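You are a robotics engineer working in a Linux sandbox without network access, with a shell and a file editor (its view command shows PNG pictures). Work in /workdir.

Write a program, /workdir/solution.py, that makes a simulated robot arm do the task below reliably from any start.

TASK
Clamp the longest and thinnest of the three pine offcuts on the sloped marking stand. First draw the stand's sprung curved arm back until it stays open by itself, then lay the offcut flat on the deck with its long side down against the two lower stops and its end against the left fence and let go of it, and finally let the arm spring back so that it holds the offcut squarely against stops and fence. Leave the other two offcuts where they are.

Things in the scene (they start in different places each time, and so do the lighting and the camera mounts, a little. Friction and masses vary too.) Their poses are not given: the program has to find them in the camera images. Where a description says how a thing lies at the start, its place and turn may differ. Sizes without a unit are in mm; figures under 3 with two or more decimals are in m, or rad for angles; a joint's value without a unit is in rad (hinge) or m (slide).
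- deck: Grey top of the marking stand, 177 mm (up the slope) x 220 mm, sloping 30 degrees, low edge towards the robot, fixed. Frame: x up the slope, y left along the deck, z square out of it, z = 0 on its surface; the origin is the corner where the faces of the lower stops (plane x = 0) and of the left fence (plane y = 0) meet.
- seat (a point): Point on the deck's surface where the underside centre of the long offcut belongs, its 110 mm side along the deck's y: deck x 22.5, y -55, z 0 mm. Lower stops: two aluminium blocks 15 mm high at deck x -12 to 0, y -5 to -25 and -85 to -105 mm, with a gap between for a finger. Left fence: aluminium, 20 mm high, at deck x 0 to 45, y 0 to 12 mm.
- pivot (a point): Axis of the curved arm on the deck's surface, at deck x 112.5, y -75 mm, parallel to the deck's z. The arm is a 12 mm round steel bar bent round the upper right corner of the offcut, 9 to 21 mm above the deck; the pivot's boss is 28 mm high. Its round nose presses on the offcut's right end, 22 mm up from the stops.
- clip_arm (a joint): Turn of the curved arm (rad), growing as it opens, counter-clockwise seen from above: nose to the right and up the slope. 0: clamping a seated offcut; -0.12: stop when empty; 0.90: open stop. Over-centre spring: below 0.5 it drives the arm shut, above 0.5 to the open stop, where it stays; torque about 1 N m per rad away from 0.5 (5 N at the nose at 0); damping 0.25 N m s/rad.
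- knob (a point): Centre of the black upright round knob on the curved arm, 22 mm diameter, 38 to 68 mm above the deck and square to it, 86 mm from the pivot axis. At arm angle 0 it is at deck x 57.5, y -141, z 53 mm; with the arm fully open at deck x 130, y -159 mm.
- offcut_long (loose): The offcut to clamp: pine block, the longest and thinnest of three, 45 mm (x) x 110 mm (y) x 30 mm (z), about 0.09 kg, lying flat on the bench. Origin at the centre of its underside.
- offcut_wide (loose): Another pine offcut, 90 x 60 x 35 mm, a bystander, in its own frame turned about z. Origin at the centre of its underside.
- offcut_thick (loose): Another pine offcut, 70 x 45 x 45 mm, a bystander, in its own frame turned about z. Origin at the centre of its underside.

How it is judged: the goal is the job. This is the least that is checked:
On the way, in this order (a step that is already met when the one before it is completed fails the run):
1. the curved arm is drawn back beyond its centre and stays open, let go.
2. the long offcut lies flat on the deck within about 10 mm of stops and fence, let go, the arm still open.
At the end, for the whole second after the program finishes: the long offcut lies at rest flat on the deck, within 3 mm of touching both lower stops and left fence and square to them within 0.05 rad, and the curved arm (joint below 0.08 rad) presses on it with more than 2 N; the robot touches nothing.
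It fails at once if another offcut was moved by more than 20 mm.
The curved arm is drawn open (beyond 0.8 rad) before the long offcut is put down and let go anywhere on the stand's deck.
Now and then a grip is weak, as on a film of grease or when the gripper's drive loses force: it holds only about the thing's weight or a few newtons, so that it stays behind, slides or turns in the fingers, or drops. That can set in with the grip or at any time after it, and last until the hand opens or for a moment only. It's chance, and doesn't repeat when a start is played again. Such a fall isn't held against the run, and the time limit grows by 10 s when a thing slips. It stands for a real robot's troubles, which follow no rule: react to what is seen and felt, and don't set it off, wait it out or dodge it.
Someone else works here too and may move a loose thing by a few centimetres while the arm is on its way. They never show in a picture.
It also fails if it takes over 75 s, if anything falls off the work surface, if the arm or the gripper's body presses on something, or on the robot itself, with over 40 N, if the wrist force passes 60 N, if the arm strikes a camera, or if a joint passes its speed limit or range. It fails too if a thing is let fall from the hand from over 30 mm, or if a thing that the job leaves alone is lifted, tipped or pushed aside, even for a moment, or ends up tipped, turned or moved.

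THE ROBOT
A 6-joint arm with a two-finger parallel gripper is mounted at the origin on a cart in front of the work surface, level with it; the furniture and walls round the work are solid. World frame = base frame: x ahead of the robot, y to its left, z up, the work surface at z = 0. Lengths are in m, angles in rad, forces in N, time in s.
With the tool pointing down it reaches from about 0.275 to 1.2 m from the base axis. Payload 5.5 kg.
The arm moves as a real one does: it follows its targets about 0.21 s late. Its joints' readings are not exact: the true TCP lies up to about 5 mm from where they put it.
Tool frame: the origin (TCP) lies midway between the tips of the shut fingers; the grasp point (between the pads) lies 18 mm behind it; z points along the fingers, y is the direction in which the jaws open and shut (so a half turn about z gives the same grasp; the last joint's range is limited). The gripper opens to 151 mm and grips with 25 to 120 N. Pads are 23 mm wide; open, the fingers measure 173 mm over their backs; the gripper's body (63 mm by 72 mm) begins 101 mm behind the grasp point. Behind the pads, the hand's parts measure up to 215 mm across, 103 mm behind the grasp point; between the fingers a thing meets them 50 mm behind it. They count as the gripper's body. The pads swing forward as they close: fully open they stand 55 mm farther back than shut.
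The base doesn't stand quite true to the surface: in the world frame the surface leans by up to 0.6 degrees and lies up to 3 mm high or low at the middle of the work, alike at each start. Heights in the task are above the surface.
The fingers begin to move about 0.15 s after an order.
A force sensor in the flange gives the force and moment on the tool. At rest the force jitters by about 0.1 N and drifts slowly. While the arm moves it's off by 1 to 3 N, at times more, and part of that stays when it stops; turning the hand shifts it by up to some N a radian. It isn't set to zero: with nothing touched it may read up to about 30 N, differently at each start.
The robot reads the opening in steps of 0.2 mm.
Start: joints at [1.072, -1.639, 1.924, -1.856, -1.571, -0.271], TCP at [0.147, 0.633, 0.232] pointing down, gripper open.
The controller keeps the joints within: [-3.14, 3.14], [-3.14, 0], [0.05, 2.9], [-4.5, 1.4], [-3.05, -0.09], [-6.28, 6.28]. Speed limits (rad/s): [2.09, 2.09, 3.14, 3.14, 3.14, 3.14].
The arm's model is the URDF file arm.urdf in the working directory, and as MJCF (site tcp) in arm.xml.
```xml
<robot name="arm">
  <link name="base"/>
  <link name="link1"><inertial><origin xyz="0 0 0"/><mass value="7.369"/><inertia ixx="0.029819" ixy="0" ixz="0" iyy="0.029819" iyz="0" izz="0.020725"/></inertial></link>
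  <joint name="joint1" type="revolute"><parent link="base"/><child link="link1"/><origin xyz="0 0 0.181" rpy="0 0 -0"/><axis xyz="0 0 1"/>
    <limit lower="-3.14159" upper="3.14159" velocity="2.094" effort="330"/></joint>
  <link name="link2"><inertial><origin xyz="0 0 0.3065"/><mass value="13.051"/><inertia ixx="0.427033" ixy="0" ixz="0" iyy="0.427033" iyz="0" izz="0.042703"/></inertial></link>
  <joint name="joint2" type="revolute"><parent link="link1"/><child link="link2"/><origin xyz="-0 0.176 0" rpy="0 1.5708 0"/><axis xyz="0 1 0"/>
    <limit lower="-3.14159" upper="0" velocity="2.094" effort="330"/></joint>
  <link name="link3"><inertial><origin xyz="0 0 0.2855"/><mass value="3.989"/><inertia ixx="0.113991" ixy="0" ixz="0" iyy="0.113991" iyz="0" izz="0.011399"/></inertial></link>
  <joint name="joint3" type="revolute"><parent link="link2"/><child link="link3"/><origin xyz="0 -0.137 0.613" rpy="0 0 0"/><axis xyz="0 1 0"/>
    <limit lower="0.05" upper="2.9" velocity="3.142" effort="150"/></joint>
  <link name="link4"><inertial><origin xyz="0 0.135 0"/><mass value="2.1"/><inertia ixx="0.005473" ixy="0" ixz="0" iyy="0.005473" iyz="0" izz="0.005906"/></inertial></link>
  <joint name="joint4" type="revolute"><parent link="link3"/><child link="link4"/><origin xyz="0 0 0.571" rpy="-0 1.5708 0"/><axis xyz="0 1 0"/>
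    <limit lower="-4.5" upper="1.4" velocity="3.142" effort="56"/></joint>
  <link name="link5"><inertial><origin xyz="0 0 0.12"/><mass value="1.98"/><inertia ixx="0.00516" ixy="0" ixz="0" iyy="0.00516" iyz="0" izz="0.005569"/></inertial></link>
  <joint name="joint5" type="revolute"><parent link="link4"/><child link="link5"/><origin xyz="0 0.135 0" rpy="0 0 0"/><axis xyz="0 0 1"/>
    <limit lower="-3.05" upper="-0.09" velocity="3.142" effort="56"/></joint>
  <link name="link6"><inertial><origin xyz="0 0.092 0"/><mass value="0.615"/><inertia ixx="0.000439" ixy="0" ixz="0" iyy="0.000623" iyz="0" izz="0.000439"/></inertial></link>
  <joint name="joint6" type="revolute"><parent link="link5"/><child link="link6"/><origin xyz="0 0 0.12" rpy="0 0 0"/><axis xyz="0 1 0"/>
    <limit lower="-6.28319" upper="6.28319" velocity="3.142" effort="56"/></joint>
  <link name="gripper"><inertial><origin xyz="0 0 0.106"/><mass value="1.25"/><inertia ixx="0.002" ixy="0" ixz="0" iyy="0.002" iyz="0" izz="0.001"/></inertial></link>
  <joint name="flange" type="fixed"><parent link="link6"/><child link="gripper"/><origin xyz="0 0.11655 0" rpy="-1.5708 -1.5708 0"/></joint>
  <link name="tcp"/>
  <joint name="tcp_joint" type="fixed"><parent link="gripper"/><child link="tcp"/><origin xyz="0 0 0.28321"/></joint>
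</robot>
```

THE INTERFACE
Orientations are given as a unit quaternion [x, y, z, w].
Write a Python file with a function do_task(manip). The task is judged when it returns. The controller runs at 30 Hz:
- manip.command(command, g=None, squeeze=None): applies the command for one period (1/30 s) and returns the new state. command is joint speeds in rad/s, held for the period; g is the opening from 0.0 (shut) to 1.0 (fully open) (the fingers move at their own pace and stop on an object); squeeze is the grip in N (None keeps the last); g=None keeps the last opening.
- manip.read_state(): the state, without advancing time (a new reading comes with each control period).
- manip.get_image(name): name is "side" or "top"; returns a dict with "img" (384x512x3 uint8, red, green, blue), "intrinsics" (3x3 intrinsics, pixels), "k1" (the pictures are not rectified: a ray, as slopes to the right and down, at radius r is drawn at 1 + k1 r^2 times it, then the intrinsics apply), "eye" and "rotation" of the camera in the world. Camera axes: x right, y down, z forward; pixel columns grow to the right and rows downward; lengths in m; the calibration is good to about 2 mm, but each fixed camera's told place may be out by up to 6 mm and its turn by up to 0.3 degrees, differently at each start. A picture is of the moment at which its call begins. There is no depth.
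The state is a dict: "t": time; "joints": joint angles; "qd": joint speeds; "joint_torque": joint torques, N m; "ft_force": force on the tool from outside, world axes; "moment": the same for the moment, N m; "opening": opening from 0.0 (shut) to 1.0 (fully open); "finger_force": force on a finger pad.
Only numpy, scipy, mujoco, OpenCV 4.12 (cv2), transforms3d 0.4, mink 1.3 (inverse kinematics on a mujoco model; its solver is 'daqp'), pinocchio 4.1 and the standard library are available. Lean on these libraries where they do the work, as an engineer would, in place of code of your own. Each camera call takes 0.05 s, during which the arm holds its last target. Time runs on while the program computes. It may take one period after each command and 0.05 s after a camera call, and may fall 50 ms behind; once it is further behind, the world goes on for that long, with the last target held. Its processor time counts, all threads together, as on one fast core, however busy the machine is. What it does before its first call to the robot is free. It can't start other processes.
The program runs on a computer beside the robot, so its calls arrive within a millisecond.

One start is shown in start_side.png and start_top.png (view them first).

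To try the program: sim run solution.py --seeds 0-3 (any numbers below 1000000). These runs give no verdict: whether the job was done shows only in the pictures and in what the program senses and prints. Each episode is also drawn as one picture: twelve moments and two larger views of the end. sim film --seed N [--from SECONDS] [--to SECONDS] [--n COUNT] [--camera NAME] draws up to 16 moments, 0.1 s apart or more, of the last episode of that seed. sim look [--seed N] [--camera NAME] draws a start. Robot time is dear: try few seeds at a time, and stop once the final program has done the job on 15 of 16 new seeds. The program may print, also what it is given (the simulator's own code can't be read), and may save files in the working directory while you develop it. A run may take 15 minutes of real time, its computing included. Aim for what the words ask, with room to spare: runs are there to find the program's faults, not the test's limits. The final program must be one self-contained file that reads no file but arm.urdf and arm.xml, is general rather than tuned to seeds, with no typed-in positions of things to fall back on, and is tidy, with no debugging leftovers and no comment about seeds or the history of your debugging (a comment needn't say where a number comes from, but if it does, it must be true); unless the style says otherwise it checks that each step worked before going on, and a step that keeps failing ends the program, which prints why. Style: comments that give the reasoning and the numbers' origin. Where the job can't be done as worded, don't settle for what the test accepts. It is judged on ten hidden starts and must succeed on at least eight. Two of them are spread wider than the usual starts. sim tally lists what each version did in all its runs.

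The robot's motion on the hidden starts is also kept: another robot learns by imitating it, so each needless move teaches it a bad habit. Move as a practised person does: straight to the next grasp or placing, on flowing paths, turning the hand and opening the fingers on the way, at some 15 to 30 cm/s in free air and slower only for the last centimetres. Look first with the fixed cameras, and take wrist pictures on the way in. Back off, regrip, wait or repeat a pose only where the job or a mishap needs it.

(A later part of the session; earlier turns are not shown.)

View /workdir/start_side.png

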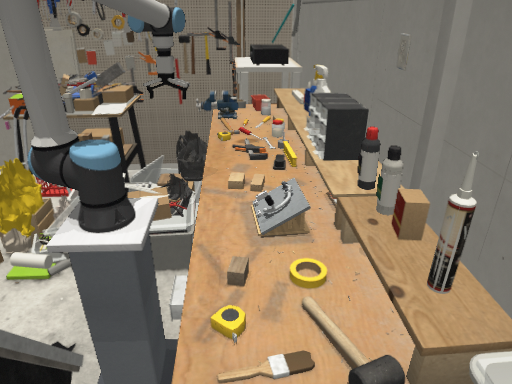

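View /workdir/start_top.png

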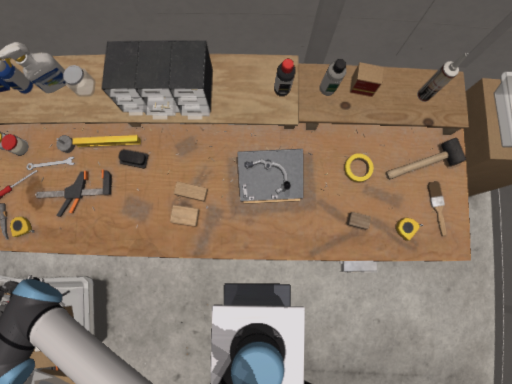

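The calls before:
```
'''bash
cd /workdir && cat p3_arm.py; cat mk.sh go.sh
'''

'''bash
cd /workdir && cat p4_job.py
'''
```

```text
# ------------------------------------------------------------------------------------ motion

FULL_OPENING = 0.151
FREE, NEAR, CLOSE = 0.27, 0.15, 0.07  # speeds in free air, near things, and for the last stretch
TURN_RATE = 1.2
SQUEEZE = 25  # the least on offer, and ample for a weight of 0.9 N

# width: the jaws' opening on arrival; blend: how far from this point the corner is rounded.
Waypoint = namedtuple("Waypoint", "frame speed width blend", defaults=(0.0,))


def setback(width):
    """How far the pads stand behind their shut place; 80 mm links give the stated 55 mm."""
    return 0.080 - np.sqrt(0.080 ** 2 - (width / 2) ** 2)


def hand_outline(width, back):
    """Points on the hand's outside in the tool's frame, with the tips this far behind the TCP.

    The pads are 11 mm thick, and the knuckles above them stand 32 mm out from the pads' faces.
    """
    levels = ((0.0115, width / 2 + 0.011, back), (0.0115, width / 2 + 0.014, back + 0.035),
              (0.020, width / 2 + 0.032, back + 0.058), (0.036, 0.036, 0.119), (0.036, 0.036, 0.170))
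    return np.array([(x * half_x, y * half_y, -behind) for half_x, half_y, behind in levels
                     for x in (-1, 0, 1) for y in (-1, 1)])


def trace(start, waypoints):
    """A pose and a jaw width for each period along a polyline with rounded corners."""
    points = [start, *waypoints]
    unturn = inverse(start.frame)
    corners = [np.r_[p.frame[:3, 3], turn_of(unturn @ p.frame), p.width, p.speed] for p in points]
    u = np.linspace(0, 1, 12)[:, None]
    path = [corners[0]]
    for k in range(1, len(points)):
        here, before = corners[k], np.r_[corners[k - 1][:7], corners[k][7]]
        path.append(np.r_[path[-1][:7], here[7]])
        if k + 1 < len(points) and points[k].blend:
            ends = []
            for other, shared in ((before, points[k - 1].blend), (corners[k + 1], points[k + 1].blend)):
                length = np.linalg.norm(other[:3] - here[:3])
                share = points[k].blend / max(length, points[k].blend + shared)
                ends.append(here + share * (other - here))
            ends[1][7] = corners[k + 1][7]
            path += list((1 - u) ** 2 * ends[0] + 2 * u * (1 - u) * here + u ** 2 * ends[1])
        else:
            path.append(here)
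    path = np.array(path)
    step = np.diff(path, axis=0)
    clock = np.r_[0, np.cumsum(np.maximum(np.linalg.norm(step[:, :3], axis=1) / path[1:, 7],
                                          np.linalg.norm(step[:, 3:6], axis=1) / TURN_RATE) + 1e-6)]
    times = np.linspace(0, clock[-1], int(clock[-1] / DT) + 2)[1:]
    samples = np.stack([np.interp(times, clock, column) for column in path.T[:7]], 1)
    facing = shifted(start.frame, -start.frame[:3, 3])
    return [(shifted(facing @ pose(turn=row[3:6]), row[:3]), row[6]) for row in samples]


class Robot:
    """Streams planned tool poses to the arm.

    The joint targets pass through a short window filter, so speeds change gently and a plan can
    be extended or replaced in mid-flight without a halt.
    """

    WINDOW = np.hanning(12)[1:-1] / np.hanning(12).sum()
    STRIDE = 0.6 * DT * np.array([2.09, 2.09, 3.14, 3.14, 3.14, 3.14])  # 60 % of the speed limits

    def __init__(self, manip):
        self.model = mujoco.MjModel.from_xml_path("arm.xml")
        self.data = mujoco.MjData(self.model)
        self.manip = manip
        self.state = manip.read_state()
        self.target = np.array(self.state["joints"])
        self.plan = deque()
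        self.forces = deque([np.array(self.state["ft_force"])], maxlen=5)
        self.monitor = None  # called after every period
        self.restart(self.tool(), FULL_OPENING)

    def forward(self, joints):
        self.data.qpos[:] = joints
        mujoco.mj_kinematics(self.model, self.data)
        frame = pose(self.data.site_xpos[0])
        frame[:3, :3] = self.data.site_xmat[0].reshape(3, 3)
        return frame

    def solve(self, frame, joints):
        """Inverse kinematics by Newton steps from a nearby solution."""
        jacobian = np.zeros((6, 6))
        for _ in range(3):
            now = self.forward(joints)
            mujoco.mj_comPos(self.model, self.data)
            mujoco.mj_jacSite(self.model, self.data, jacobian[:3], jacobian[3:], 0)
            error = np.r_[frame[:3, 3] - now[:3, 3], turn_of(frame @ inverse(now))]
            joints = joints + np.linalg.solve(jacobian.T @ jacobian + 1e-5 * np.eye(6),
                                              jacobian.T @ error)
        return np.clip(joints, *self.model.jnt_range.T)

    def tool(self):
        return self.forward(self.state["joints"])

    def gap(self):
        return self.state["opening"] * FULL_OPENING

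    def capsules(self, joints=None):
        """Rough capsules round the links and fingers, for telling what they hide."""
        tool = self.tool() if joints is None else self.forward(joints)
        origin, axes = self.data.xpos[1:], self.data.xmat[1:].reshape(-1, 3, 3)
        parts = [(origin[1], origin[1] + 0.613 * axes[1][:, 2], 0.075),
                 (origin[2], origin[3], 0.060), (origin[3], origin[4], 0.055),
                 (origin[4], origin[5], 0.055), (origin[5], origin[6], 0.055),
                 (origin[6], apply(tool, -0.155 * Z), 0.042)]
        half, back = self.gap() / 2, setback(self.gap())
        for side in (-1, 1):
            tip, knuckle, root = apply(tool, np.array([[0, side * (half + 0.004), -back - 0.008],
                                                       [0, side * (half + 0.016), -back - 0.066],
                                                       [0, side * 0.020, -0.135]]))
            parts += [(tip, knuckle, 0.016), (knuckle, root, 0.022)]
        return tuple(np.array(column) for column in zip(*parts))

    def restart(self, frame, width):
        """Drop the plan and the filter's memory, and aim at this pose at once."""
        self.plan.clear()
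        self.aim, self.width = frame, width
        self.history = deque([np.r_[self.solve(frame, self.target), width]] * len(self.WINDOW),
                             maxlen=len(self.WINDOW))

    def go(self, *waypoints):
        """Replace the plan by a path from the present aim."""
        self.plan = deque(trace(Waypoint(self.aim, 0, self.width), waypoints))

    def step(self):
        """Run one control period."""
        if self.plan:
            self.aim, self.width = self.plan[0]
        last = self.history[-1][:6]
        change = self.solve(self.aim, last) - last
        excess = np.abs(change / self.STRIDE).max()
        if self.plan and excess <= 1:  # otherwise the plan waits for the joints
            self.plan.popleft()
        self.history.append(np.r_[last + change / max(excess, 1), self.width])
        wanted = self.WINDOW @ np.array(self.history)
        change = wanted[:6] - self.target
        change /= max(np.abs(change / self.STRIDE).max(), 1)
        self.target = self.target + change
        self.state = self.manip.command(change / DT, g=min(float(wanted[6]) / FULL_OPENING, 1.0),
                                        squeeze=SQUEEZE)
        self.forces.append(np.array(self.state["ft_force"]))
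        if self.monitor:
            self.monitor()

    def run(self, *waypoints):
        """Send a whole path.  The arm is still some 0.4 s from its end on return."""
        self.go(*waypoints)
        while self.plan:
            self.step()

    def catch_up(self, within):
        """Step until the tool is this near to the end of the plan."""
        for _ in range(len(self.plan) + 30):
            if not self.plan and np.linalg.norm(self.tool()[:3, 3] - self.aim[:3, 3]) < within:
                return
            self.step()


def reach_margin(tool):
    """How far the wrist is from being too near the robot itself; negative when it is.

    Lengths are the URDF's.  The wrist can't come within 0.174 of the base axis, and near that the
    base joint has to race.  In a trial it touched the shoulder at 0.155 from the shoulder's axis.
    """
    wrist = apply(tool, -0.400 * Z)
    radius = np.hypot(*wrist[:2])
    base = np.arctan2(wrist[1], wrist[0]) - np.arcsin(min(0.174 / radius, 1))
    axis = np.array([-np.sin(base), np.cos(base), 0])
    inward = np.cross(axis, tool[:3, 2])
    forearm_end = wrist + 0.120 * inward / np.linalg.norm(inward)
    return min(radius - 0.215, np.linalg.norm(np.cross(forearm_end - 0.181 * Z, axis)) - 0.195)


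cat p1_head.py p2_vis.py p3_arm.py p4_job.py wrap.py > dev.py
cat p1_head.py p2_vis.py p3_arm.py p4_job.py | grep -v '#DEV' > solution.py
#!/bin/bash
# usage: go.sh program seeds
sim run $1 --seeds $2 > run.log 2>&1
python3 - <<'P'
import re,os
t=open('run.log').read()
for b in re.split(r'(?=^seed \d+:)',t,flags=re.M):
    s=re.match(r'seed (\d+)',b);f=re.search(r'FILE (\S+)',b)
    if s and f: os.rename(f'logs/{f[1]}.pkl',f'logs/s{s[1]}.pkl')
print(re.sub(r' *FILE.*\n','',t))
P
```

```text
# --------------------------------------------------------------------------------------- job

HOVER = 0.115  # the TCP's height above the deck for passing the knob's top at 68 mm
KNOB_GRIP = 0.045  # and for holding it: 23 mm down the knob, 15 mm above the clamped offcut
ENTRY = 0.062  # leaves 20 mm on each side of the knob, well over the cameras' and arm's errors
# The TCP above the offcut's underside.  The pads then cover its upper 16 mm and end about level
# with the stops' tops, so a grip off the middle can't drive the lower finger onto a stop.
GRIP_HEIGHT = 0.011
# The offcut goes down fence end first, by this angle.  In trials a flat touch met some 200 N/mm,
# while an end, which lets it swivel between the pads, met only 5 N/mm.
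DIP = 0.08
LEAST_ROOM = 0.005  # beside each finger; about the error in finding a thing on the bench
ATTEMPTS = 7

# held: the offcut's pose in the tool's frame; room: the least gap on either face of a finger.
Grasp = namedtuple("Grasp", "tool width held room")


class Job:
    def __init__(self, manip):
        self.manip, self.robot = manip, Robot(manip)
        # Fingers down onto a frame, jaws along its x.  The hand keeps the nearer of the two such
        # turns all through the job, so that it never has to spin round.
        self.facing = pose(turn=np.pi / np.sqrt(2) * (X + np.sign(self.robot.aim[0, 1]) * Y))
        self.survey()

    # ------------------------------------------------------------------------------- looking

    def view_of(self, name, joints=None):
        """The camera's latest picture, with the robot as it stands now or at given joints."""
        return View(self.shots[name], self.robot.capsules(joints), self.eye_shifts[name],
                    self.deck, self.pine.get(name))

    def look(self, name):
        self.shots[name] = self.manip.get_image(name)
        return self.view_of(name)

    def survey(self):
        """Find the stand and tell the offcuts apart, while the arm is clear of the bench."""
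        self.shots = {name: self.manip.get_image(name) for name in ("top", "side")}
        self.deck, self.eye_shifts = find_deck(
            *(View(shot, self.robot.capsules()) for shot in self.shots.values()))
        self.seat = self.deck @ pose(SEAT)
        self.arm = ARM_EMPTY  # the curved arm's angle, as last known
        self.pine = {}
        top, side = self.view_of("top"), self.view_of("side")
        self.offcut, *self.others = find_offcuts(top)
        self.clutter = Clutter(top)
        self.behind_stand = self.share_hidden(side) > 0.3
        self.pine["top"] = face_tint(top, self.offcut)
        # The side camera may not see the long offcut; the wide one is of nearly the same hue.
        hues = (face_tint(side, fit) for fit in (self.offcut, self.others[0]))
        self.pine["side"] = next((hue for hue in hues if hue is not None), self.pine["top"])
        # Away from the stand the cameras disagree by some mm, which must not pass for a move.
        aside = fit_box([self.view_of("side")], LONG, self.offcut.frame, LYING)
        trusted = aside.seen > 0.4 and aside.support > 0.85
        self.side_bias = trusted * (aside.frame - self.offcut.frame)[:3, 3]
        NOTE('deck', self.deck); NOTE('sh', self.eye_shifts); NOTE('pine', self.pine); NOTE('long', self.offcut.frame); NOTE('others', [(o.frame, o.size) for o in self.others])  #DEV

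    def share_hidden(self, view):
        spots = np.array(list(product((-0.5, 0.5), (-0.5, -0.2, 0.2, 0.5), [0.8]))) * LONG
        return view.hidden(apply(self.offcut.frame, spots)).mean()

    def follow(self, view, last):
        """Where a lying offcut is now; the very same fit if it hasn't moved or can't be seen."""
        def has_moved(fit):
            # The side camera's sense of depth is poor, so y has to change by more than x.
            return (np.abs(fit.frame[:2, 3] - last.frame[:2, 3]) > (0.006, 0.010)).any()

        fit = fit_box([view], last.size, last.frame, LYING)
        NOTE('follow', (tuple(fit[2:]), (inverse(last.frame) @ fit.frame)[:2, 3]))  #DEV
        if fit.seen < 0.4 or fit.support > 0.9 and not has_moved(fit):
            return last
        self.robot.step()  # the arm flies on between the pieces of the search
        fits = [fit]
        for frame in rectangle_candidates(view, last.size, last.frame, (-0.07,) * 2, (0.07,) * 2, 2):
            self.robot.step()
            fits.append(fit_box([view], last.size, frame, LYING))
        best = max(fits, key=lambda item: merit(item) * (item.seen >= 0.4))
        NOTE('search', (tuple(best[2:]), (inverse(last.frame) @ best.frame)[:2, 3]))  #DEV
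        return best if best.support >= 0.8 and has_moved(best) else last

    def is_seated(self, gap=0.004, skew=0.05):
        """Whether the offcut is in the corner: by default the allowed 3 mm, plus 1 for the fit."""
        error = inverse(self.seat) @ lined_up(self.offcut.frame, self.seat)
        NOTE('seated', (tuple(self.offcut[2:]), error[:3, 3], turn_of(error)))  #DEV
        return (self.offcut.support >= 0.8 and self.offcut.size is LONG
                and np.abs(error[:3, 3]).max() < gap and np.linalg.norm(turn_of(error)) < skew)

    def is_clamped(self):
        return abs(self.arm) < 0.08 and self.is_seated()

    def read_arm(self, views):
        """Update the curved arm's angle; says whether the knob was in sight."""
        angle = arm_angle(views, self.deck)
        NOTE('angle', angle)  #DEV
        if angle is not None:
            self.arm = float(np.clip(angle, ARM_EMPTY, ARM_OPEN))
        return angle is not None

    # ------------------------------------------------------------------------------- mishaps

    def guard(self, limit):
        """From now on, stop and back off if the force changes by more than this."""
        robot, calm = self.robot, np.mean(self.robot.forces, axis=0)

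        def check():
            if np.linalg.norm(robot.forces[-1] - calm) > limit:
                robot.monitor = None
                robot.restart(robot.tool() @ pose(-0.005 * Z), robot.width)
                raise Mishap("the hand met something")

        robot.monitor = check

    def stand_back(self, spot):
        """Move the hand, by as little as will do, out of the top camera's sight of a spot."""
        robot = self.robot
        area = np.array(list(product(*[np.linspace(-0.10, 0.10, 5)] * 2, [0.03]))) + [*spot[:2], 0]
        # At 0.19 the fingers pass over the knob, the stand's highest point.
        clear = shifted(robot.aim, max(0.19 - robot.aim[2, 3], 0) * Z)
        options = [(np.inf, 0, clear)]
        for back, aside in product((0, 0.06, 0.12), (0, -0.1, 0.1, -0.2, 0.2, -0.3, 0.3)):
            tool = shifted(self.deck @ self.facing, clear[:3, 3] - self.deck[:3, 3] + [-back, aside, 0])
            if reach_margin(tool) > 0.025 and reach_margin(between(clear, tool, 0.5, 0.5)) > 0:
                joints = robot.solve(tool, robot.solve(tool, robot.target))
                hidden = self.view_of("top", joints).hidden(area).mean()
                options.append((hidden + 0.5 * np.hypot(back, aside), len(options), tool))
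        robot.run(Waypoint(clear, NEAR, robot.width, 0.04), Waypoint(min(options)[2], FREE, robot.width))
        robot.catch_up(0.01)

    def reassess(self):
        """After a mishap: find out where the offcut lies and how the curved arm stands."""
        robot = self.robot
        robot.monitor = None
        robot.plan.clear()
        lost_at = robot.tool()[:3, 3]
        for _ in range(5):
            robot.step()
        if self.holding():  # the fingers have caught it again, and must not be opened
            return
        rise = np.clip(0.11 - robot.aim[2, 3], 0.02, 0.07)
        robot.run(Waypoint(robot.aim @ pose(-rise * Z), NEAR, max(robot.width, ENTRY)))
        robot.catch_up(0.01)
        # If it merely stayed behind, or fell onto its seat, it can often be seen from here.
        views = [self.look("top"), self.look("side")]
        found = max(fit_box(views, self.offcut.size, self.offcut.frame, LYING),
                    fit_box(views, LONG, self.seat, LYING), key=merit)
        NOTE('stayed', (tuple(found[2:]), (inverse(self.offcut.frame) @ found.frame)[:2, 3]))  #DEV
        if found.support < 0.92 or found.seen < 0.5:
            found = None
        for spot in (lost_at, self.offcut.frame[:3, 3], self.seat[:3, 3]):
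            if not found:
                self.stand_back(spot)
                views = [self.look("top"), self.look("side")]
                found = find_long_offcut(views, self.deck, self.others)
                NOTE('found', found and (found.frame, tuple(found[1:])))  #DEV
        if not found:
            raise Failure("the long offcut can't be found lying anywhere")
        self.offcut = found
        self.read_arm(views)
        # Between its ends the arm is either blocked or still creeping, which takes up to a second.
        if 0.08 < self.arm < 0.85:
            for _ in range(30):
                robot.step()
            self.read_arm([self.look("top"), self.look("side")])

    # ---------------------------------------------------------------------------- curved arm

    def knob_tool(self, angle, height, upright):
        """The hand over the knob, jaws along the knob's travel, stood up from the deck's normal."""
        heading = np.arctan2(KNOB_LEVER[1], KNOB_LEVER[0]) + np.pi / 2 + angle
        return (self.deck @ pose(knob_at(angle) + height * Z, upright * Y)
                @ pose(turn=heading * Z) @ self.facing)

    def knob_paths(self, end):
        """Waypoints onto the knob, along its arc to an angle, and up again.

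        The jaws stay wider than the knob.  One pad then pushes it while the other catches it
        past the centre, and an error in the arc can't strain the stiff arm against the pivot.
        """
        # Where the stand is near the robot, a more upright hand keeps the wrist out from the base.
        upright = next((tilt for tilt in (0, 0.1, 0.2)
                        if all(reach_margin(self.knob_tool(ARM_EMPTY, height, tilt)) > 0.035
                               for height in (KNOB_GRIP, HOVER))), 0.3)
        loose = 0.030 + 0.022 * np.tan(upright)
        way_in = [Waypoint(self.knob_tool(self.arm, HOVER, upright), FREE, ENTRY, 0.03),
                  Waypoint(self.knob_tool(self.arm, KNOB_GRIP, upright), 0.11, ENTRY)]
        shares = np.linspace(0, 1, 11)[1:]
        widths = np.interp(shares, [0, 0.4], [ENTRY, loose])
        arc = [Waypoint(self.knob_tool(angle, KNOB_GRIP, upright), 0.08, width)
               for angle, width in zip(self.arm + shares * (end - self.arm), widths)]
        # The fingers answer sooner than the arm, so they are opened only well into the way up.
        way_up = [Waypoint(self.knob_tool(end, KNOB_GRIP + 0.02, upright), 0.10, loose),
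                  Waypoint(self.knob_tool(end, HOVER, upright), NEAR, ENTRY, 0.03)]
        return way_in, arc, way_up

    def open_arm(self):
        """Draw the arm open.  Gives the way off the knob, to be joined to the next move."""
        # The play in the jaws leaves the last 0.05 rad to the spring, which spares the stop.
        way_in, arc, way_up = self.knob_paths(ARM_OPEN)
        here, there = self.robot.aim, way_in[0].frame
        if min(reach_margin(between(here, there, share, share)) for share in (0.7, 0.8, 0.9)) < 0:
            # The wrist would brush past the base, so the hand tilts later along the same line.
            way_in.insert(0, Waypoint(between(here, there, 0.75, 0.4), FREE, ENTRY + 0.02, 0.1))
        self.robot.run(*way_in)
        self.guard(35)  # the spring's pull and the pad's drag come to some 15 N
        self.robot.run(*arc)
        self.arm = ARM_OPEN
        return way_up

    def clamp(self, way_out):
        """Check the offcut's place on the way to the knob, then ease the arm back onto it."""
        robot = self.robot
        # Past the centre the spring drives the arm; the hand only holds it back until it is near.
        way_in, arc, way_up = self.knob_paths(0.10)
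        robot.go(*way_out, way_in[0]._replace(speed=0.2), way_in[1])
        while len(robot.plan) > 6:
            robot.step()
        # The hand is now just over the knob and no longer hides the offcut.
        self.offcut = fit_box([self.look("top")], LONG, self.seat, LYING)
        if not self.is_seated(0.006, 0.08):  # this much the nose presses home
            raise Mishap("the offcut doesn't lie in the corner")
        self.guard(35)
        robot.run(way_in[1], *arc)
        self.arm = 0.0
        robot.run(way_up[0], way_up[1]._replace(frame=way_up[1].frame @ pose(-0.03 * Z)))
        robot.monitor = None
        robot.catch_up(0.005)
        views = [self.look("top"), self.look("side")]
        self.offcut = fit_box(views[:1], LONG, self.seat, LYING)
        if not self.read_arm(views):
            self.stand_back(self.seat[:3, 3])
            self.read_arm([self.look("top"), self.look("side")])
        if not self.is_clamped():
            raise Mishap("the arm doesn't hold the offcut squarely")

    # -------------------------------------------------------------------------------- offcut

    def clearance(self, points):
        """Distance of points from all that the fingers or the carried offcut must not touch."""
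        boxes = [(self.deck @ pose(place), size) for place, size in FITTINGS]
        boxes += [(other.frame, other.size) for other in self.others]
        distances = [box_clearance(frame, size, points) for frame, size in boxes]
        distances += [stand_clearance(self.deck, points), self.clutter.clearance(points)]
        return np.min(distances, axis=0)

    def shift_by_ends(self, way_out):
        """Take an awkwardly fallen offcut by its ends and leave it flat and in the open."""
        robot, size = self.robot, self.offcut.size
        frame = lined_up(self.offcut.frame, self.deck)
        centre = frame @ pose(size[2] / 2 * Z)
        # The pads end just short of the centre, so that they clear the surface at any lean.
        grip = pose((0.002 - setback(LONG[1])) * Z, np.pi / 2 * Z) @ self.facing
        if (centre @ grip)[:3, 1] @ robot.aim[:3, 1] < 0:
            grip = grip @ pose(turn=np.pi * Z)
        # On its edge it tips over at 0.59 rad, so the hand's lean changes by well over that.
        leans = [(0, 0)] if size is LONG else [
            (sign * first, sign * (first - 1.0)) for first in (0.5, 0.25, 0.75, 0, 1.0) for sign in (1, -1)]
        outline = hand_outline(0.130, setback(LONG[1]))
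        flanks = np.array(list(product((-0.035, 0.035), (-0.03, 0.03), [0.015])))
        options = []
        for (first, last), pull in product(leans, (0.0, 0.035, -0.035)):
            start = centre @ pose(turn=first * Y) @ grip
            end = centre @ pose((pull, 0, 0.003), last * Y) @ grip
            lands = frame @ pose((pull + 0.012 * np.sign(last - first)) * X)
            # It must stay off the bench's edge, and the wrist off the shelf behind the bench.
            if lands[0, 3] > BENCH_LOW[0] + 0.03 and all(
                    reach_margin(tool) > 0 and apply(tool, -0.48 * Z)[0] < BENCH_HIGH[0]
                    for tool in (start, end)):
                hand = np.r_[apply(start, outline), apply(end, outline)]
                room = min(3 * self.clearance(hand).min(),
                           self.clearance(apply(lands, flanks)).min(), 0.02)
                options.append((room - 0.05 * abs(pull), -len(options), start, end, lands))
        if not options or max(options)[0] < 0:
            raise Failure("there is no room for the fingers round the long offcut")
        _, _, start, end, lands = max(options)

        def at_width(tool, width):
            """The hand moved along its fingers so that the swinging pads keep their place."""
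            return Waypoint(tool @ pose((setback(width) - setback(LONG[1])) * Z), 0.025, width)

        raised = 0.006 * frame[:3, 2]  # lets its corner swing past the surface
        robot.run(*way_out, Waypoint(start @ pose(-0.08 * Z), FREE, 0.130, 0.03),
                  at_width(start, 0.130)._replace(speed=CLOSE))
        robot.catch_up(0.003)
        robot.run(at_width(start, 0.102), Waypoint(shifted(start, raised), 0.02, 0.0),
                  Waypoint(shifted(end, raised), CLOSE, 0.0), Waypoint(end, 0.03, 0.0))
        robot.catch_up(0.001)
        robot.run(Waypoint(end, CLOSE, 0.135))
        for _ in range(12):  # the jaws' delay and travel
            robot.step()
        self.offcut = self.offcut._replace(frame=lands, size=LONG)
        self.reassess()

    def plan_grasp(self):
        """Across the offcut's middle, with the opening that leaves most room on both pad faces."""
        frame = lined_up(self.offcut.frame, self.deck)
        # Where the stand is near the robot, a hand that leans along the offcut keeps the wrist
        # out from the base.  The least lean that does so is taken.
        grips = [pose(GRIP_HEIGHT * Z, lean * X) @ self.facing
                 for lean in (0, 0.15, -0.15, 0.3, -0.3, 0.45, -0.45)]
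        grip = max(grips, key=lambda item: min(reach_margin(self.seat @ item), reach_margin(frame @ item), 0))
        # Moving the hand across, along or up the offcut is a last resort, hence the penalties.
        widths = (0.100, 0.090, 0.080, 0.070, 0.060)
        offsets = np.array(list(product((0, -0.005, 0.005), (0, -0.008, 0.008, -0.016, 0.016), (0, 0.005))))
        hands = np.array([apply(grip, hand_outline(width, setback(LONG[0]))) for width in widths])
        outside = self.clearance(apply(frame, hands[:, None] + offsets[:, None])).min(-1)
        inside = (np.array(widths)[:, None] - LONG[0]) / 2 - np.abs(offsets[:, 0])
        room = np.minimum(inside, outside)
        score = room - np.abs(offsets) @ (0.1, 0.5, 1.2) + 0.004 * (room >= LEAST_ROOM)
        i, j = np.unravel_index(score.argmax(), score.shape)
        NOTE('grasp', (widths[i], offsets[j], inside[i, j], outside[i, j], turn_of(grip @ inverse(self.facing))))  #DEV
        # Closing centres the offcut across the jaws, and the hand rises 1.5 mm before they meet it.
        return Grasp(frame @ pose(offsets[j] - 0.0015 * Z) @ grip, widths[i],
                     inverse(pose(offsets[j] * (0, 1, 1)) @ grip), room[i, j])

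    def head_for_offcut(self, way_out):
        """Plan the way in: over the offcut, then straight down round it."""
        robot, up = self.robot, self.offcut.frame[:3, 2]
        tool, width, self.held, room = self.plan_grasp()
        if room < LEAST_ROOM:
            raise Mishap("the offcut has been pushed too near something")
        setting_out = way_out[-1].frame if way_out else robot.aim
        offset = setting_out[:3, 3] - tool[:3, 3]
        height = np.clip(max(offset @ up, np.linalg.norm(np.cross(offset, up))), 0.05, 0.12)
        over = shifted(tool, height * up)
        if way_out and self.behind_stand:
            # Only the top camera can watch it, and an upright wrist would block that view from
            # afar.  So the hand keeps the deck's lean until it is nearly there.
            lean = pose(turn=-SLOPE * self.deck[:3, 1])
            over = shifted(lean @ shifted(tool, -tool[:3, 3]), over[:3, 3] + 0.05 * lean[:3, 2] * [1, 1, 0])
        robot.go(*way_out, Waypoint(over, FREE, width, 0.4 * height),
                 Waypoint(shifted(tool, 0.035 * up), NEAR, width), Waypoint(tool, CLOSE, width))

    def watch_offcut(self):
        """Take one picture on the way in, and change course if something has been moved."""
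        hidden = {name: self.share_hidden(self.view_of(name)) for name in self.shots}
        NOTE('hidden', (hidden, np.linalg.norm(self.robot.tool()[:3, 3] - self.offcut.frame[:3, 3])))  #DEV
        if min(hidden.values()) > 0.7:
            return
        name = "top" if hidden["top"] <= hidden["side"] + 0.2 else "side"
        view = self.look(name)
        self.read_arm([view])
        if self.arm < 0.75:
            raise Mishap("the curved arm hasn't stayed open")
        if name == "side":
            view.eye = view.eye - self.side_bias
        before = [self.offcut, *self.others]
        now = [self.follow(view, self.offcut)]
        view.pine = None  # the neighbours are of other hues
        for other in self.others:
            near = np.linalg.norm(other.frame[:3, 3] - now[0].frame[:3, 3]) < 0.17
            now.append(self.follow(view, other) if near and name == "top" else other)
        if any(new is not old for new, old in zip(now, before)):
            NOTE('moved', [new is not old for new, old in zip(now, before)])  #DEV
            self.offcut, *self.others = now
            self.head_for_offcut([])

    def pick(self, way_out):
        """Bring the open fingers round the offcut, watching it on the way, and grip it."""
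        robot = self.robot
        self.head_for_offcut(way_out)
        for _ in range(24 if way_out else 0):  # 0.8 s: off the knob, and the arm at its stop
            robot.step()
        robot.monitor = None
        # Pictures are taken at these distances; the last still leaves room to change course.
        marks = [0.26, 0.15, 0.10]
        while robot.plan:
            robot.step()
            distance = np.linalg.norm(robot.tool()[:3, 3] - self.offcut.frame[:3, 3])
            if marks and distance < marks[0]:
                marks = [mark for mark in marks if mark < distance]
                self.watch_offcut()
            elif not marks and not robot.monitor:
                self.guard(20)
        self.grip()

    def grip(self):
        """Close on the offcut, and start to rise just as the pads reach it.

        The pads swing forward at some 25 mm/s as they close; held still, the hand would press the
        offcut hard on the surface.  The jaws start 0.15 s late and close at 0.16 m/s (measured).
        """
        robot = self.robot
        travel = robot.width - LONG[0]
        robot.catch_up(0.001 + 0.13 * travel)  # the wider the jaws, the sooner they may start
        robot.monitor = None
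        contact = 0.15 + travel / 0.16
        for time in np.arange(0, contact + 0.5, DT):
            rising = 0.025 * (contact - 0.2 < time < contact + 0.1)
            robot.restart(shifted(robot.aim, rising * DT * self.offcut.frame[:3, 2]), 0.0)
            robot.step()
            if self.holding() and robot.state["finger_force"] > 0.6 * SQUEEZE:
                return
        if not self.holding():
            raise Mishap("the fingers didn't get the offcut")

    def holding(self):
        # On the 45 mm offcut the jaws read 44 to 45 mm, as the pads give.
        return self.robot.width == 0 and self.robot.state["finger_force"] > 0.5 \
            and 0.0425 < self.robot.gap() < 0.050

    def check_hold(self):
        if not self.holding():
            robot = self.robot
            if robot.aim[2, 3] < robot.tool()[2, 3]:  # or the hand would come down on the offcut
                robot.restart(robot.tool(), 0.0)
            raise Mishap("the offcut slipped in the fingers")

    def over_seat(self, offset, dip=0.0):
        """The tool pose that holds the offcut's fence end at an offset from its seated place.

        The offset is in the deck's axes; the other end is raised by the angle dip.
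        """
        half = LONG[1] / 2 * Y
        return self.seat @ pose(half + offset, -dip * X) @ pose(-half) @ inverse(self.held)

    def carry(self):
        """Take the offcut to just above its seat, by the shortest of a few routes that is clear."""
        robot = self.robot
        above = Waypoint(self.over_seat((0.025, -0.005, 0.045)), 0.22, 0.0)
        side = np.sign(apply(inverse(self.seat), robot.aim[:3, 3])[1])
        lane = Waypoint(self.over_seat((0.015, side * 0.14, 0.060)), 0.22, 0.0, 0.10)
        high = Waypoint(self.over_seat((0.06, 0, 0.11)), 0.22, 0.0, 0.06)
        least = max(0.08 - robot.aim[2, 3], 0.02)  # takes it well over the other offcuts
        routes = [[Waypoint(shifted(robot.aim, lift * Z), NEAR, 0.0, 0.035), *via, above]
                  for lift in least + 0.025 * np.arange(6) for via in ([], [lane], [high])]

        def length(route):
            places = [robot.aim[:3, 3]] + [waypoint.frame[:3, 3] for waypoint in route]
            return np.linalg.norm(np.diff(places, axis=0), axis=1).sum()

        underside = np.array(list(product((-0.5, 0.5), np.linspace(-0.5, 0.5, 5), [0]))) * LONG

        def is_clear(route):
            hurried = [waypoint._replace(speed=0.5) for waypoint in route]  # fewer samples
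            points = [apply(tool @ self.held, underside) for tool, _ in trace(hurried[0], hurried[1:])]
            return self.clearance(np.array(points)).min() > 0.018

        route = next(filter(is_clear, sorted(routes, key=length)), routes[-1])
        NOTE('route', (len(route), route[0].frame[2, 3]))  #DEV
        robot.monitor = self.check_hold
        robot.run(*route)

    def sight_in_hand(self):
        """Measure how the offcut sits in the hand.

        Both cameras were lined up on the deck, so this also takes out their errors and the arm's.
        """
        robot = self.robot
        side, then = self.look("side"), robot.tool()
        for _ in range(3):
            robot.step()
        top, tool = self.look("top"), robot.tool()
        side.carry_along(tool @ inverse(then))
        fit = fit_held([top, side], tool @ self.held)
        NOTE('inhand', (tuple(fit[2:]), (inverse(tool @ self.held) @ fit.frame)[:3, 3], turn_of(inverse(tool @ self.held) @ fit.frame), tool @ self.held))  #DEV
        if fit.support > 0.7:  # otherwise it is left to touch, and to the check that follows
            self.held = inverse(tool) @ fit.frame

    def feel(self, offset, velocity_at):
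        """Creep along the deck's axes, stopping each when it is resisted or has gone far enough."""
        robot, offset = self.robot, np.array(offset)
        calm = np.mean(robot.forces, axis=0)
        heading = np.sign(velocity_at(offset))
        moving = heading != 0
        while moving.any():
            offset += moving * velocity_at(offset) * DT
            robot.restart(self.over_seat(offset, DIP), 0.0)
            robot.step()
            # The reading wanders by 1 N at these speeds.
            pressed = moving & (-heading * ((robot.forces[-1] - calm) @ self.deck[:3, :3]) > 3)
            # The arm lags, so the target goes back to just short of where the offcut really is.
            lag = (robot.aim - robot.tool())[:3, 3] @ self.deck[:3, :3]
            if pressed.any(): NOTE('touch', (pressed, offset - lag))  #DEV
            offset -= pressed * (lag + 0.0005 * heading)
            # A weak grip lets the offcut slide before a touch is felt, so travel is limited too.
            moving &= ~pressed & (heading * offset < (0.005, 0.005, 0.004))
        robot.restart(self.over_seat(offset, DIP), 0.0)
        return offset

    def lay_down(self):
        """Feel for the stops and the fence just above the deck, then for the deck, and let go.

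        Gives the way up from the offcut, to be joined to the next move.
        """
        robot = self.robot
        # In trials the sighting left errors of 1 to 2 mm, and some 3 mm at worst.
        offset = np.array([0.0045, -0.0055, 0.0035])
        robot.run(Waypoint(self.over_seat(offset + (0.008, -0.001, 0.026), DIP), 0.10, 0.0),
                  Waypoint(self.over_seat(offset, DIP), CLOSE, 0.0))
        robot.catch_up(0.002)
        offset = self.feel(offset, lambda at: np.array([-0.011, 0.011, 0]))
        for _ in range(5):  # the push on stops and fence fades, and with it their friction
            robot.step()
        offset = self.feel(offset, lambda at: -Z * (0.009 if at[2] > -0.003 else 0.004))
        # Leaning, it met the fence at the fence's top, 20 mm up; levelled, it can go further.
        offset[1] += 0.015 * DIP
        # After a late touch it may have swung flat in a weak grip, and must not be pressed down.
        offset[2] = max(offset[2], -0.0005)
        robot.run(Waypoint(self.over_seat(offset, DIP / 6), 0.025, 0.0))
        robot.monitor = None
        robot.run(Waypoint(robot.aim, CLOSE, ENTRY))
        for _ in range(20):
            robot.step()
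            if robot.gap() > LONG[0] + 0.001:
                break
        return [Waypoint(shifted(robot.aim, 0.060 * self.deck[:3, 2]), NEAR, ENTRY, 0.03)]

    def attempt(self):
        """Do what is left of the job, as things stand now.  Says whether it is finished."""
        way_out = self.open_arm() if self.arm < 0.75 else []
        if self.holding() or not self.is_seated():
            if not self.holding():
                if self.offcut.size is LONG_ON_EDGE or self.plan_grasp().room < LEAST_ROOM:
                    self.shift_by_ends(way_out)
                    return False
                self.pick(way_out)
            self.carry()
            self.sight_in_hand()
            way_out = self.lay_down()
        self.clamp(way_out)
        return True

    def run(self):
        for _ in range(ATTEMPTS):
            try:
                if self.attempt():
                    return
            except Mishap as mishap:
                print(f"At {self.robot.state['t']:.1f} s {mishap}.")
                self.reassess()
                if self.is_clamped():
                    return
        raise Failure(f"{ATTEMPTS} attempts went wrong")


def do_task(manip):
    try:
        Job(manip).run()
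        print("The long offcut is clamped.")
    except Failure as failure:
        print(f"Giving up: {failure}.")
```

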